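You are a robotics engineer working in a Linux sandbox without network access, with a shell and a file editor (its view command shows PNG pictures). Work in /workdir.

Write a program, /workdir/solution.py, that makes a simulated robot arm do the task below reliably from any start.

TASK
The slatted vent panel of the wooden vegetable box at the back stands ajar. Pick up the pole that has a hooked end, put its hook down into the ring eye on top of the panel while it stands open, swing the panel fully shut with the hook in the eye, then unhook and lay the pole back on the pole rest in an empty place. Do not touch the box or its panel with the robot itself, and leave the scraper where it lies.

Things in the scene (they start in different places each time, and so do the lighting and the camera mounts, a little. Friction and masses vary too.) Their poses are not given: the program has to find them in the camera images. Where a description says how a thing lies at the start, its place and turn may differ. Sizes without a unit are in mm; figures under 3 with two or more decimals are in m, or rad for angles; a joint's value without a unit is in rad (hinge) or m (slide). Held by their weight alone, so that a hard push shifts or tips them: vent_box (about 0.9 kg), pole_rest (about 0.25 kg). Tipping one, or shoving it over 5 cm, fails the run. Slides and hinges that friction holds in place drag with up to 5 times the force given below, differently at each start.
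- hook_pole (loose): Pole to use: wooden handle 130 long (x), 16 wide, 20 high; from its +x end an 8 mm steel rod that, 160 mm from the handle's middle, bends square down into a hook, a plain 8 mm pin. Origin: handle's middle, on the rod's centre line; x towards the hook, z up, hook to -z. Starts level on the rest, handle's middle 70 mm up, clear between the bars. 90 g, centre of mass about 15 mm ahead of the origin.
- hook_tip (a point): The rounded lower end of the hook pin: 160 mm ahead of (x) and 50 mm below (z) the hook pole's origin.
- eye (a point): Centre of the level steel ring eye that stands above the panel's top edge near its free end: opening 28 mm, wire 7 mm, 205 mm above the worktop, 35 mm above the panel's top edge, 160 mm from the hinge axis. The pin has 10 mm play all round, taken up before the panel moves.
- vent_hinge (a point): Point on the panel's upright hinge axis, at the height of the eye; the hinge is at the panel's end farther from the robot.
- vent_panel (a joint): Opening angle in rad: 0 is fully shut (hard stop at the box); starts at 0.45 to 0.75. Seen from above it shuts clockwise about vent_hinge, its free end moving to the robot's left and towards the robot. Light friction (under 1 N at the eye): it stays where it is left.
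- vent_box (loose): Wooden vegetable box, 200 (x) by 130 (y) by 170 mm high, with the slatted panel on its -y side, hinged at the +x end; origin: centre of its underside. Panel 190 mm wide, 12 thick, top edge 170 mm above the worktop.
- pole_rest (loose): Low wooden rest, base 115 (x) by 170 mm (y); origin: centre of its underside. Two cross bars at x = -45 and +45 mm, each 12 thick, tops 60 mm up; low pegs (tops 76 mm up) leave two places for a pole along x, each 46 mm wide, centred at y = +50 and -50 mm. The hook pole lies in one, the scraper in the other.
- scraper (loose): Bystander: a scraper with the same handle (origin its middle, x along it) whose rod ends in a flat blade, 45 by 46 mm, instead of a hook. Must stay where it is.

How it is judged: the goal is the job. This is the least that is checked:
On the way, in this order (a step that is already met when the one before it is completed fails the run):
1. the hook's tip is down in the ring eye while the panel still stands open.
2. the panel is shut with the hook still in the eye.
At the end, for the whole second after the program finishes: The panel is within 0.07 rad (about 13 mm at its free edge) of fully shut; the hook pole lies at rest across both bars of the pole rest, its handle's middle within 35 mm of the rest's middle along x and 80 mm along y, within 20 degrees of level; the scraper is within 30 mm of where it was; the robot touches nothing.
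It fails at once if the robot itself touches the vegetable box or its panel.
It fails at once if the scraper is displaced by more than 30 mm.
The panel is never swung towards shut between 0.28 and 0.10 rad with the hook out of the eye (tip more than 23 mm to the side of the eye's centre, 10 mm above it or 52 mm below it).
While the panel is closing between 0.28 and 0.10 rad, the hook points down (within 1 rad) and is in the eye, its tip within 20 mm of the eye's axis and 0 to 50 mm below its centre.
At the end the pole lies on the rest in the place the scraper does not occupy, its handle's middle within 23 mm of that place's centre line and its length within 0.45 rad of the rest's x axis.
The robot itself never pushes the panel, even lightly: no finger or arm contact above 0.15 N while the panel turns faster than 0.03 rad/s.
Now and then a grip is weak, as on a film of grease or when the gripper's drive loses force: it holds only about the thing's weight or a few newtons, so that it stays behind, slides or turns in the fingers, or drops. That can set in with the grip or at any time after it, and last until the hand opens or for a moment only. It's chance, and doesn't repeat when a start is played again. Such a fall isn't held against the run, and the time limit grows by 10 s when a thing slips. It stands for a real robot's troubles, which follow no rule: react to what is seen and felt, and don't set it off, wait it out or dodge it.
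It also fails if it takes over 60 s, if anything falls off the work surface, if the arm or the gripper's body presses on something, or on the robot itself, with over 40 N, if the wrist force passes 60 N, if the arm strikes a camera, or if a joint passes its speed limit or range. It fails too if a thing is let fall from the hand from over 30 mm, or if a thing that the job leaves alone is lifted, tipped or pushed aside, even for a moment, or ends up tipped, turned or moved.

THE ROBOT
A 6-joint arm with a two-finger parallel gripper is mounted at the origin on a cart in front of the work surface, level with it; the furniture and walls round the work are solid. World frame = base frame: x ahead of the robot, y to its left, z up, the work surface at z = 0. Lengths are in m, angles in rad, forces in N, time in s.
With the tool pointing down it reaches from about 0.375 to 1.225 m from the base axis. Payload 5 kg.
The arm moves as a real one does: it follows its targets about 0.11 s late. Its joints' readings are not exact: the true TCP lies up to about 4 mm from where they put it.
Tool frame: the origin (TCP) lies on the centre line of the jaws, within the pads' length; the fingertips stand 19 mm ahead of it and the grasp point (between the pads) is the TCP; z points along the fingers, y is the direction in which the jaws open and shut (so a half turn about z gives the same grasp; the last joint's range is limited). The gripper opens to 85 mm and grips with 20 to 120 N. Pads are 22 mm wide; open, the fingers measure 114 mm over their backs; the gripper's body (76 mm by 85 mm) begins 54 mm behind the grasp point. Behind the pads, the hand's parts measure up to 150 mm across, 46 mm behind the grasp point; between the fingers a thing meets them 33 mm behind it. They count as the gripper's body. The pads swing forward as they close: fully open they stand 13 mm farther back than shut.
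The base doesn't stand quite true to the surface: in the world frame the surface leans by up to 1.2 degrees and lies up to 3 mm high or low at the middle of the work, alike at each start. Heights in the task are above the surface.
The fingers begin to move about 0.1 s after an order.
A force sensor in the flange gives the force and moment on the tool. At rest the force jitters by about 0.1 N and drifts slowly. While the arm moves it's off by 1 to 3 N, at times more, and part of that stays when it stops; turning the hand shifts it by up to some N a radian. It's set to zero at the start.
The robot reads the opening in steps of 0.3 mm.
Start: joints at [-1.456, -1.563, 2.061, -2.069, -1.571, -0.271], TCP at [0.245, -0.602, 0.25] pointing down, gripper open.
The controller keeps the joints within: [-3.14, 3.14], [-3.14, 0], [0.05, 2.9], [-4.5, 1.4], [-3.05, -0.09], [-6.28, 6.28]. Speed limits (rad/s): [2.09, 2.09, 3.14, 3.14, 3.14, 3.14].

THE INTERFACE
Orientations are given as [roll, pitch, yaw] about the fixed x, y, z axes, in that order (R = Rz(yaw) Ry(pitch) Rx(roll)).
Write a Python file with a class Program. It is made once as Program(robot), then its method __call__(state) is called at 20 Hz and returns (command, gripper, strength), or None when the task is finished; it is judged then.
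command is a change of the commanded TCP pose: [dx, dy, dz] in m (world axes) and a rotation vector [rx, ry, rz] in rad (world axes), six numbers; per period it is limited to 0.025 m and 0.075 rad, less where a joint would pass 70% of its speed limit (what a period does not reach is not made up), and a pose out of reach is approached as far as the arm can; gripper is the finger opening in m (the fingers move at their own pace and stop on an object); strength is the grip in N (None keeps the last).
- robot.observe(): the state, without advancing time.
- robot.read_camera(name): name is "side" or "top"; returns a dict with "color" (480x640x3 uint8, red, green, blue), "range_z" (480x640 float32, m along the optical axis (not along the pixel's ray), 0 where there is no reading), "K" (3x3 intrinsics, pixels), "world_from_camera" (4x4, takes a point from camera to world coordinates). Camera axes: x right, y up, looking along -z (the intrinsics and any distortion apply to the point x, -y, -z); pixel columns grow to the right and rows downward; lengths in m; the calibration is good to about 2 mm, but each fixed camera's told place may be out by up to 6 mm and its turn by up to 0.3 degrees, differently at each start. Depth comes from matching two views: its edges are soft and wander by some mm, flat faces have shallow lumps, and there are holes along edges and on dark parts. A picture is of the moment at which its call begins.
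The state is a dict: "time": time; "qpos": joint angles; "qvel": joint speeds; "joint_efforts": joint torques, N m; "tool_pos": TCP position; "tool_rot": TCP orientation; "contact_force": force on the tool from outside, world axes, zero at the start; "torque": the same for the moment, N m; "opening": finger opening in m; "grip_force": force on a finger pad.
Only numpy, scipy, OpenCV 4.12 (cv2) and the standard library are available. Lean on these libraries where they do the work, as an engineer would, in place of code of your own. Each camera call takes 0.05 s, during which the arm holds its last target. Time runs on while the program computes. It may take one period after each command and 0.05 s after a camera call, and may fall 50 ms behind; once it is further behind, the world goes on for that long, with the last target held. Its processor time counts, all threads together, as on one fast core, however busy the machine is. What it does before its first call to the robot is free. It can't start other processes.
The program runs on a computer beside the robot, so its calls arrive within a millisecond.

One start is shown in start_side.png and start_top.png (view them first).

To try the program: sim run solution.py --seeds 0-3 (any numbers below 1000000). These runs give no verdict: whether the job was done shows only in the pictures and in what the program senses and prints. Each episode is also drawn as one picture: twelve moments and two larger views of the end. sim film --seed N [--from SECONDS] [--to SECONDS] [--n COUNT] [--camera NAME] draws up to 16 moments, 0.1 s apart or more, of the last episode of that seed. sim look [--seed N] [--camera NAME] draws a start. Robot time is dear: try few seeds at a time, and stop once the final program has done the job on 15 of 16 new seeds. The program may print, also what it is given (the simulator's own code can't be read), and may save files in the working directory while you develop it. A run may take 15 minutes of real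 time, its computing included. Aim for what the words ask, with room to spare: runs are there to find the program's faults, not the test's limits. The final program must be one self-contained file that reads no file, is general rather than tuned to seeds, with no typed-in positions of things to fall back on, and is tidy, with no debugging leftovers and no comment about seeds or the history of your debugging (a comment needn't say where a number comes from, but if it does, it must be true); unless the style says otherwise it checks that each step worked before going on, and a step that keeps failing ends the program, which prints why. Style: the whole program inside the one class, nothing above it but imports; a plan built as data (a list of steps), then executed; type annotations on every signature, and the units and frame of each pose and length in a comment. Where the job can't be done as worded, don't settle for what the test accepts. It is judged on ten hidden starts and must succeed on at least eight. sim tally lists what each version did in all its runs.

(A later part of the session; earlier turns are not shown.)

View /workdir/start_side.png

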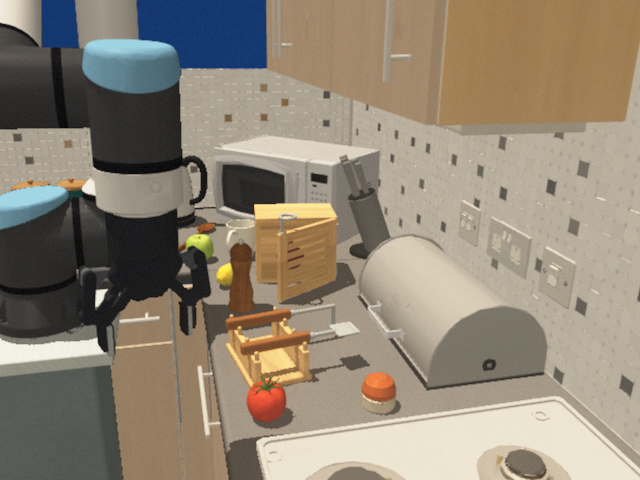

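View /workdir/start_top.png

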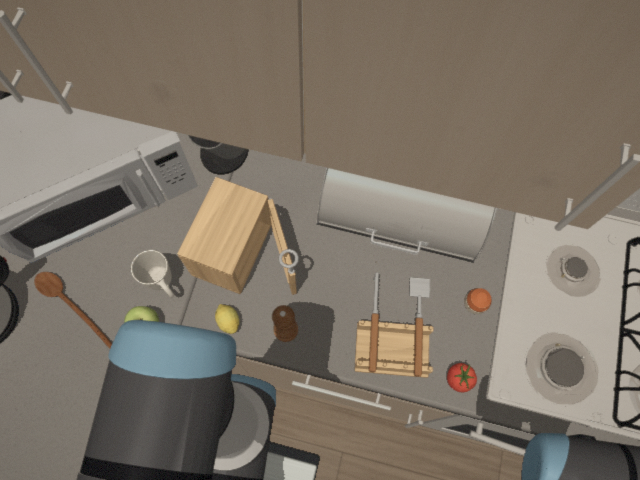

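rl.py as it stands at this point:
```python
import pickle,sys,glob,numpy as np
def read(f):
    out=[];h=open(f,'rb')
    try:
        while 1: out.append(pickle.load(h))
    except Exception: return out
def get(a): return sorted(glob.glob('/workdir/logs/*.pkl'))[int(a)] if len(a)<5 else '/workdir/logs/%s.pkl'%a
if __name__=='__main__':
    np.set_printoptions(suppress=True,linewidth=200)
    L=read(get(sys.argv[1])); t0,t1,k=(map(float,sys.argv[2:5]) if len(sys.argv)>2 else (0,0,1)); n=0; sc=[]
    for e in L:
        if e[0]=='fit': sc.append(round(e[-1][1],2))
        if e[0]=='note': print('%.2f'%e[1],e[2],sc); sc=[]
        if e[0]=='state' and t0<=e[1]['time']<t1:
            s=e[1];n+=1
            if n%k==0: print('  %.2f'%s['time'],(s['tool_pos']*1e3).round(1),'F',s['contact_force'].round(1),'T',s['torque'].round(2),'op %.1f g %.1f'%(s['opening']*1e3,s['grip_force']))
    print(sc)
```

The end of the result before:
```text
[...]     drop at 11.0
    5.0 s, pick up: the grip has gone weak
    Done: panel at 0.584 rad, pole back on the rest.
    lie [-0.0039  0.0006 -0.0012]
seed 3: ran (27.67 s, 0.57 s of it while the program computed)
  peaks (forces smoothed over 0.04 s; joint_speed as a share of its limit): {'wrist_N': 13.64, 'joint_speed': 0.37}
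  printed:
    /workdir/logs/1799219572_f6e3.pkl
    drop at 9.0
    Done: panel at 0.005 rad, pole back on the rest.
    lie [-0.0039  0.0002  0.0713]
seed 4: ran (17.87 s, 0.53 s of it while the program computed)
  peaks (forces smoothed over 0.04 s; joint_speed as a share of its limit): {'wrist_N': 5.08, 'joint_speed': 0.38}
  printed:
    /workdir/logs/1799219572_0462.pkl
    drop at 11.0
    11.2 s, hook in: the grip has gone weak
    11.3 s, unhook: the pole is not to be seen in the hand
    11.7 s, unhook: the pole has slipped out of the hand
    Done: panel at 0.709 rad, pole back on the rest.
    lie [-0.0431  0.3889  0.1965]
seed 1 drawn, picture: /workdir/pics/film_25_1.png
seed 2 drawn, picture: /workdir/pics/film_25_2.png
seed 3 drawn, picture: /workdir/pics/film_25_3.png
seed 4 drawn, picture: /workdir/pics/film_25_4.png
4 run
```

```bash
cd /workdir; python3 rl.py 1799219572_ac05 4.6 9.6 2 | cut -c1-130; python3 -c "
import cv2,numpy as np
cv2.imwrite('pics/a.png',np.vstack([cv2.imread(f'pics/film_25_{i}.png')[675:] for i in (1,2,4)]))"
```

View /workdir/pics/a.png

```text
0.10 eye [614.9  73.5 205. ] angle 0.584 [0.83, 0.75, 0.95, 0.28]
0.10 scene box [0.662 0.231] rest [ 0.421 -0.153] pole [ 0.424 -0.202] [0.78, 0.63, 0.52, 0.65, 0.68, 0.09]
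  4.68 [ 438.4 -201.2   60.7] F [-6.2  6.5 19.8] T [ 1.02  1.42 -0.04] op 15.0 g 77.8
  4.78 [ 438.5 -201.3   60.9] F [-0.6  3.4  4.4] T [ 0.06  0.15 -0.  ] op 15.0 g 77.8
  4.88 [ 438.5 -201.3   60.9] F [0.3 2.6 1.8] T [-0.12 -0.08 -0.02] op 15.0 g 77.8
  4.98 [ 438.2 -201.1   61.8] F [-0.5  2.6 -2.3] T [-0.06  0.04 -0.  ] op 15.8 g 10.5
5.08 held [-15.6   0.   -0.1] [-0.    -0.002  0.   ] tipoff [ -32.4 -255.3 -185.8] [0.64]
  5.08 [ 438.3 -201.2   64.6] F [-0.3  2.9 -1.1] T [-0.04  0.03 -0.01] op 15.8 g 7.0
  5.23 [ 438.5 -201.2   66.1] F [-0.9  3.  -1.6] T [-0.06  0.1  -0.01] op 15.8 g 6.7
  5.33 [ 440.2 -201.3   69.3] F [-0.8  3.1 -1.3] T [-0.04  0.05 -0.01] op 15.8 g 6.0
  5.43 [ 441.8 -201.5   72.1] F [-0.9  3.5 -0.1] T [-0.05  0.03 -0.02] op 15.8 g 5.4
  5.53 [ 442.1 -201.5   72.7] F [-1.1  3.1 -0.6] T [-0.07  0.04 -0.01] op 15.8 g 7.1
  5.63 [ 442.1 -201.5   72.7] F [-1.4  3.1  0.6] T [ 0.02  0.08 -0.01] op 15.8 g 7.2
  5.73 [ 442.2 -201.5   72.4] F [-0.8  3.2  0.8] T [ 0.03  0.04 -0.01] op 15.8 g 7.3
  5.83 [ 442.2 -201.5   71.9] F [-0.8  3.2  1.1] T [ 0.02  0.04 -0.01] op 15.8 g 7.5
  5.93 [ 442.2 -201.5   71.1] F [-1.1  2.9  0.9] T [ 0.01  0.04 -0.01] op 15.8 g 7.7
  6.03 [ 442.2 -201.5   70.2] F [-1.1  3.7  1.4] T [-0.01  0.04  0.  ] op 15.8 g 7.9
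  6.13 [ 442.2 -201.4   69.2] F [-0.7  3.2  1. ] T [-0.02  0.04 -0.01] op 15.8 g 8.2
  6.23 [ 442.2 -201.4   68.1] F [-0.4  2.9  1.1] T [-0.04  0.04 -0.  ] op 15.8 g 8.5
  6.33 [ 442.3 -201.4   66.9] F [-0.2  2.6  0.8] T [-0.07  0.03 -0.  ] op 15.8 g 7.4
  6.43 [ 442.3 -201.4   65.8] F [-0.2  2.5  1.1] T [-0.1   0.03 -0.  ] op 15.8 g 7.2
  6.53 [ 442.3 -201.4   64.7] F [0.1 2.3 1. ] T [-0.11  0.02 -0.01] op 15.8 g 7.2
  6.63 [ 442.3 -201.4   63.6] F [-1.   2.5  0.8] T [-0.14  0.02 -0.01] op 15.8 g 7.2
  6.73 [ 442.3 -201.4   62.7] F [-0.3  2.5  0.9] T [-0.14  0.02 -0.01] op 15.8 g 7.2
  6.83 [ 442.3 -201.4   62. ] F [-0.3  2.6  1.3] T [-0.16  0.02 -0.  ] op 15.8 g 7.2
  6.93 [ 442.3 -201.3   61.4] F [-0.3  2.4  1.5] T [-0.18  0.02 -0.01] op 15.8 g 7.2
  7.03 [ 442.3 -201.3   61.1] F [-0.6  2.7  1. ] T [-0.19  0.02 -0.  ] op 15.8 g 7.2
  7.13 [ 442.3 -201.3   60.9] F [-0.7  2.3  1.2] T [-0.17  0.03 -0.01] op 15.8 g 7.2
  7.23 [ 442.3 -201.3   60.9] F [-0.6  2.1  1.3] T [-0.17  0.01 -0.01] op 15.8 g 7.2
  7.33 [ 442.3 -201.3   60.9] F [-0.6  3.1  0.4] T [-0.06  0.05 -0.01] op 29.1 g 0.0
  7.43 [ 442.3 -201.3   60.9] F [-0.7  2.8  0.7] T [-0.06  0.03 -0.01] op 44.1 g 0.0
  7.53 [ 442.3 -201.3   60.9] F [-0.4  2.7  0.8] T [-0.07  0.02 -0.  ] op 50.0 g 0.0
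  7.63 [ 442.3 -201.3   60.9] F [-0.7  2.9  0.3] T [-0.07  0.03 -0.01] op 50.0 g 0.0
  7.73 [ 442.2 -201.2   61.4] F [-0.7  2.8 -0.7] T [-0.07  0.03 -0.01] op 50.0 g 0.0
  7.83 [ 442.  -201.2   66.5] F [-1.   1.3 -1.7] T [-0.06  0.03 -0.01] op 50.0 g 0.0
  7.93 [ 441.9 -201.5   79.3] F [-1.6  2.3 -1.6] T [-0.05  0.04 -0.  ] op 50.0 g 0.0
  8.03 [ 441.7 -202.    99.6] F [-1.2  3.6 -0.6] T [-0.04  0.03 -0.01] op 50.0 g 0.0
  8.13 [ 441.6 -202.6  125.9] F [-0.6  3.2 -0.3] T [-0.05  0.03 -0.02] op 50.0 g 0.0
  8.23 [ 441.4 -203.3  156. ] F [-0.7  3.  -0.1] T [-0.06  0.03 -0.02] op 50.0 g 0.0
  8.33 [ 441.  -204.   187.6] F [-0.6  3.1  0.4] T [-0.04  0.03 -0.01] op 50.0 g 0.0
  8.43 [ 440.7 -204.5  218.1] F [ 0.2  1.9 -0.5] T [-0.05  0.03 -0.01] op 50.0 g 0.0
  8.53 [ 440.3 -205.   244.9] F [1.  3.6 0.9] T [-0.06  0.03 -0.01] op 50.0 g 0.0
  8.63 [ 440.  -205.3  265.9] F [0.1 2.2 0.1] T [-0.05  0.03 -0.01] op 50.0 g 0.0
  8.73 [ 439.7 -205.5  279.3] F [ 0.8  2.5 -0.7] T [-0.05  0.03 -0.01] op 50.0 g 0.0
  8.83 [ 439.6 -205.5  284.7] F [-0.6  2.2  0.7] T [-0.05  0.03 -0.  ] op 50.0 g 0.0
  8.93 [ 439.5 -206.   285.6] F [-0.1  4.  -0.3] T [ 0.06  0.05 -0.  ] op 50.0 g 0.0
  9.03 [ 439.7 -211.2  285.6] F [-1.4  4.7 -0.6] T [ 0.12  0.04 -0.  ] op 50.0 g 0.0
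  9.13 [ 440.5 -224.4  285.4] F [-0.6  3.3 -1.3] T [ 0.11  0.04 -0.01] op 50.0 g 0.0
  9.23 [ 441.9 -245.2  285.1] F [ 0.3  5.5 -0.9] T [ 0.07  0.04 -0.01] op 50.0 g 0.0
  9.33 [ 443.6 -272.1  284.7] F [0.5 3.8 0.1] T [ 0.03  0.04 -0.  ] op 50.0 g 0.0
  9.43 [ 445.4 -302.9  284.3] F [1.7 5.5 1.4] T [-0.03  0.03 -0.01] op 50.0 g 0.0
  9.53 [ 447.3 -335.1  283.7] F [ 0.3  2.6 -0.7] T [-0.09  0.03 -0.02] op 50.0 g 0.0
[]
```

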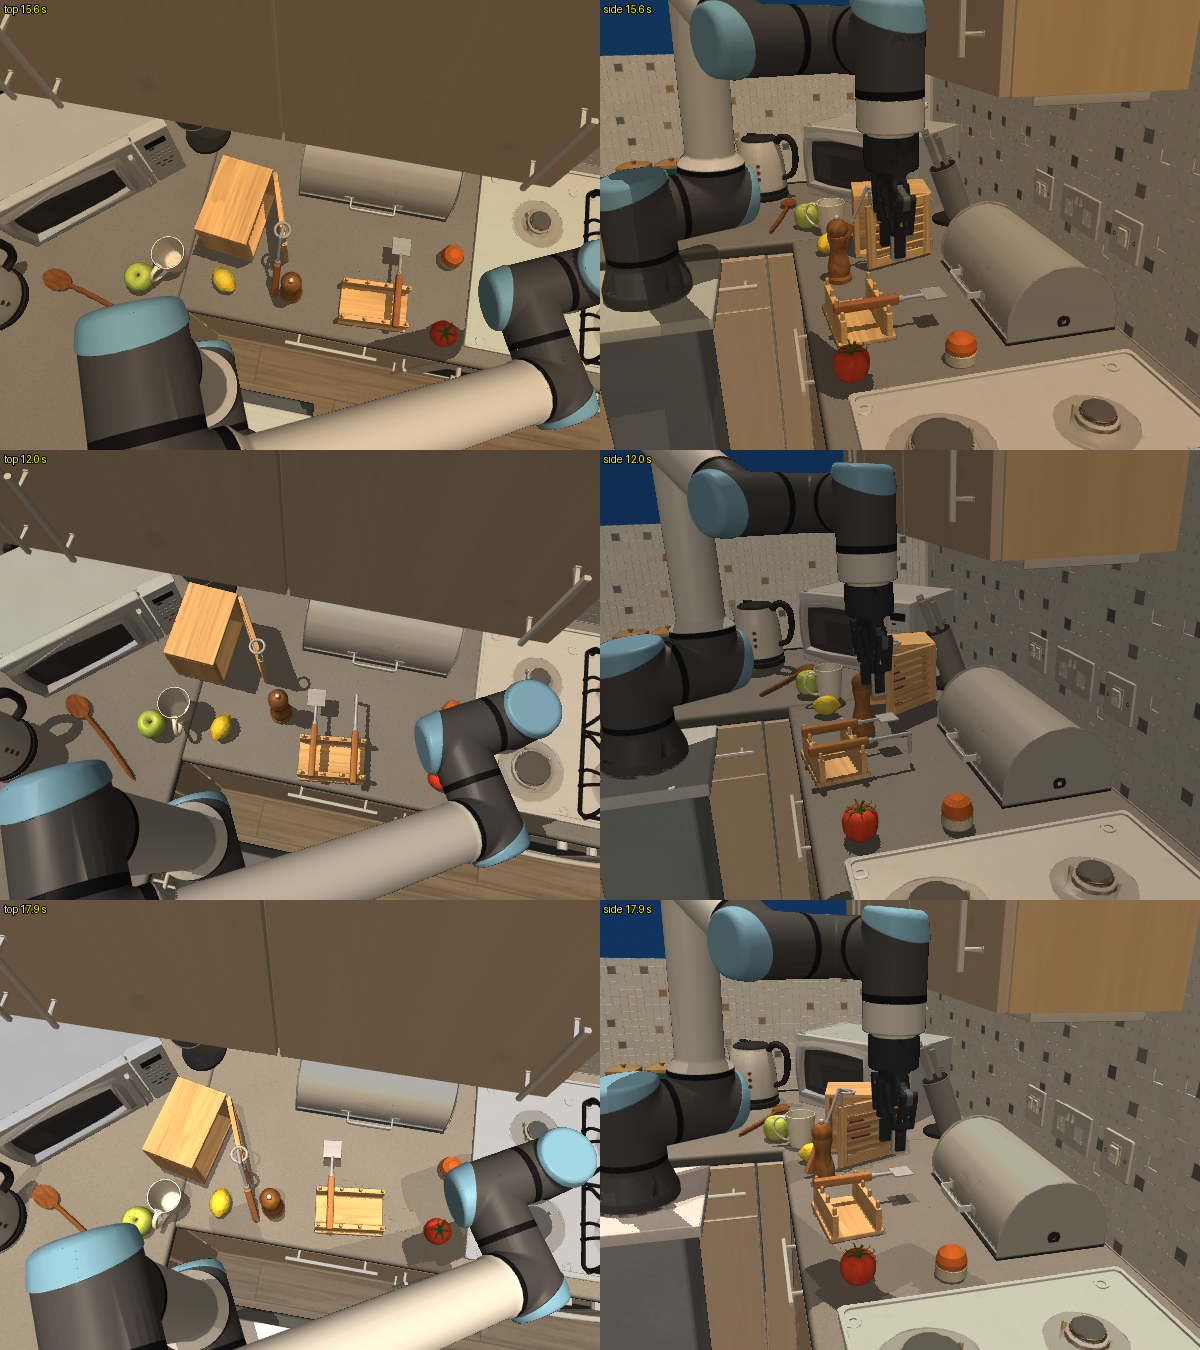

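```bash
cd /workdir; cat > dropwrap.txt <<'E'


_Logged = Program
class Program(_Logged):
    """dev only: opens the jaws a little at a given height or distance travelled"""
    def __call__(self, state):
        r=super().__call__(state)
        if not hasattr(self,'_n'): self._n=0
        if r is not None and self._n<5 and (self._n or (self.holding and eval(DROP_WHEN))):
            if not self._n: print('drop',round(state['time'],2),state['tool_pos'].round(3))
            self._n+=1; r=(r[0],0.022,r[2])
        return r
    def find_pole(self):
        if not LOOK_ONLY: return (yield from super().find_pole())
        yield from self.wait(0.1)
        self.look('top'); self.look('side'); self.plan[:]=[]
E
i=0; for c in "0:self.target[2,3]>0.125" "1:self.target[2,3]>0.19" "5:self.target[2,3]>0.28" "7:self.target[1,3]>-0.2 and self.target[2,3]>0.28"; do s=${c%%:*}; (cat solution.py logwrap.txt dropwrap.txt; echo "DROP_WHEN='${c#*:}';LOOK_ONLY=True") > dev$s.py; sim run dev$s.py --seeds $s-$s | grep -v peaks; done; python3 -c "
import cv2,numpy as np,glob,os
f=sorted(glob.glob('pics/film_*'),key=os.path.getmtime)[-4:]
cv2.imwrite('pics/a.png',np.vstack([cv2.imread(i)[675:] for i in f]))"
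```

View /workdir/pics/a.png

```text
seed 0: ran (11.4 s, 0.35 s of it while the program computed)
  printed:
    /workdir/logs/1799219708_b1be.pkl
    drop 5.91 [ 0.467 -0.299  0.106]
    6.1 s, hook in: the grip has gone weak
    6.2 s, lay down: the pole is not to be seen in the hand
    6.4 s, lay down: the pole is not to be seen in the hand
    6.7 s, lay down: the pole has slipped out of the hand
    Done: panel at 0.453 rad, pole back on the rest.
    lie [0.0064 0.0005 0.0395]
seed 0 drawn, picture: /workdir/pics/film_26_0.png
1 run
seed 1: ran (11.52 s, 0.17 s of it while the program computed)
  printed:
    /workdir/logs/1799219754_85d5.pkl
    drop 5.98 [ 0.441 -0.207  0.149]
    6.1 s, hook in: the grip has gone weak
    6.2 s, lay down: the pole is not to be seen in the hand
    6.4 s, lay down: the pole is not to be seen in the hand
    6.6 s, lay down: the pole has slipped out of the hand
    Done: panel at 0.500 rad, pole back on the rest.
    lie [-0.0096 -0.0003  0.0409]
seed 1 drawn, picture: /workdir/pics/film_27_1.png
1 run
seed 5: ran (11.24 s, 0.24 s of it while the program computed)
  printed:
    /workdir/logs/1799219794_683e.pkl
    drop 6.38 [ 0.439 -0.244  0.248]
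    6.5 s, hook in: the grip has gone weak
    6.6 s, lay down: the pole is not to be seen in the hand
    6.8 s, lay down: the pole is not to be seen in the hand
    7.0 s, lay down: the pole has slipped out of the hand
    Done: panel at 0.649 rad, pole back on the rest.
    lie [ 0.0034 -0.0002  0.0356]
seed 5 drawn, picture: /workdir/pics/film_28_5.png
1 run
seed 7: ran (11.62 s, 0.17 s of it while the program computed)
  printed:
    /workdir/logs/1799219840_c7b2.pkl
    drop 7.17 [ 0.458 -0.236  0.29 ]
    7.3 s, hook in: the grip has gone weak
    7.6 s, lay down: the pole has slipped out of the hand
    Done: panel at 0.478 rad, pole back on the rest.
    lie [-0.0017  0.0003  0.0405]
seed 7 drawn, picture: /workdir/pics/film_29_7.png
1 run
```

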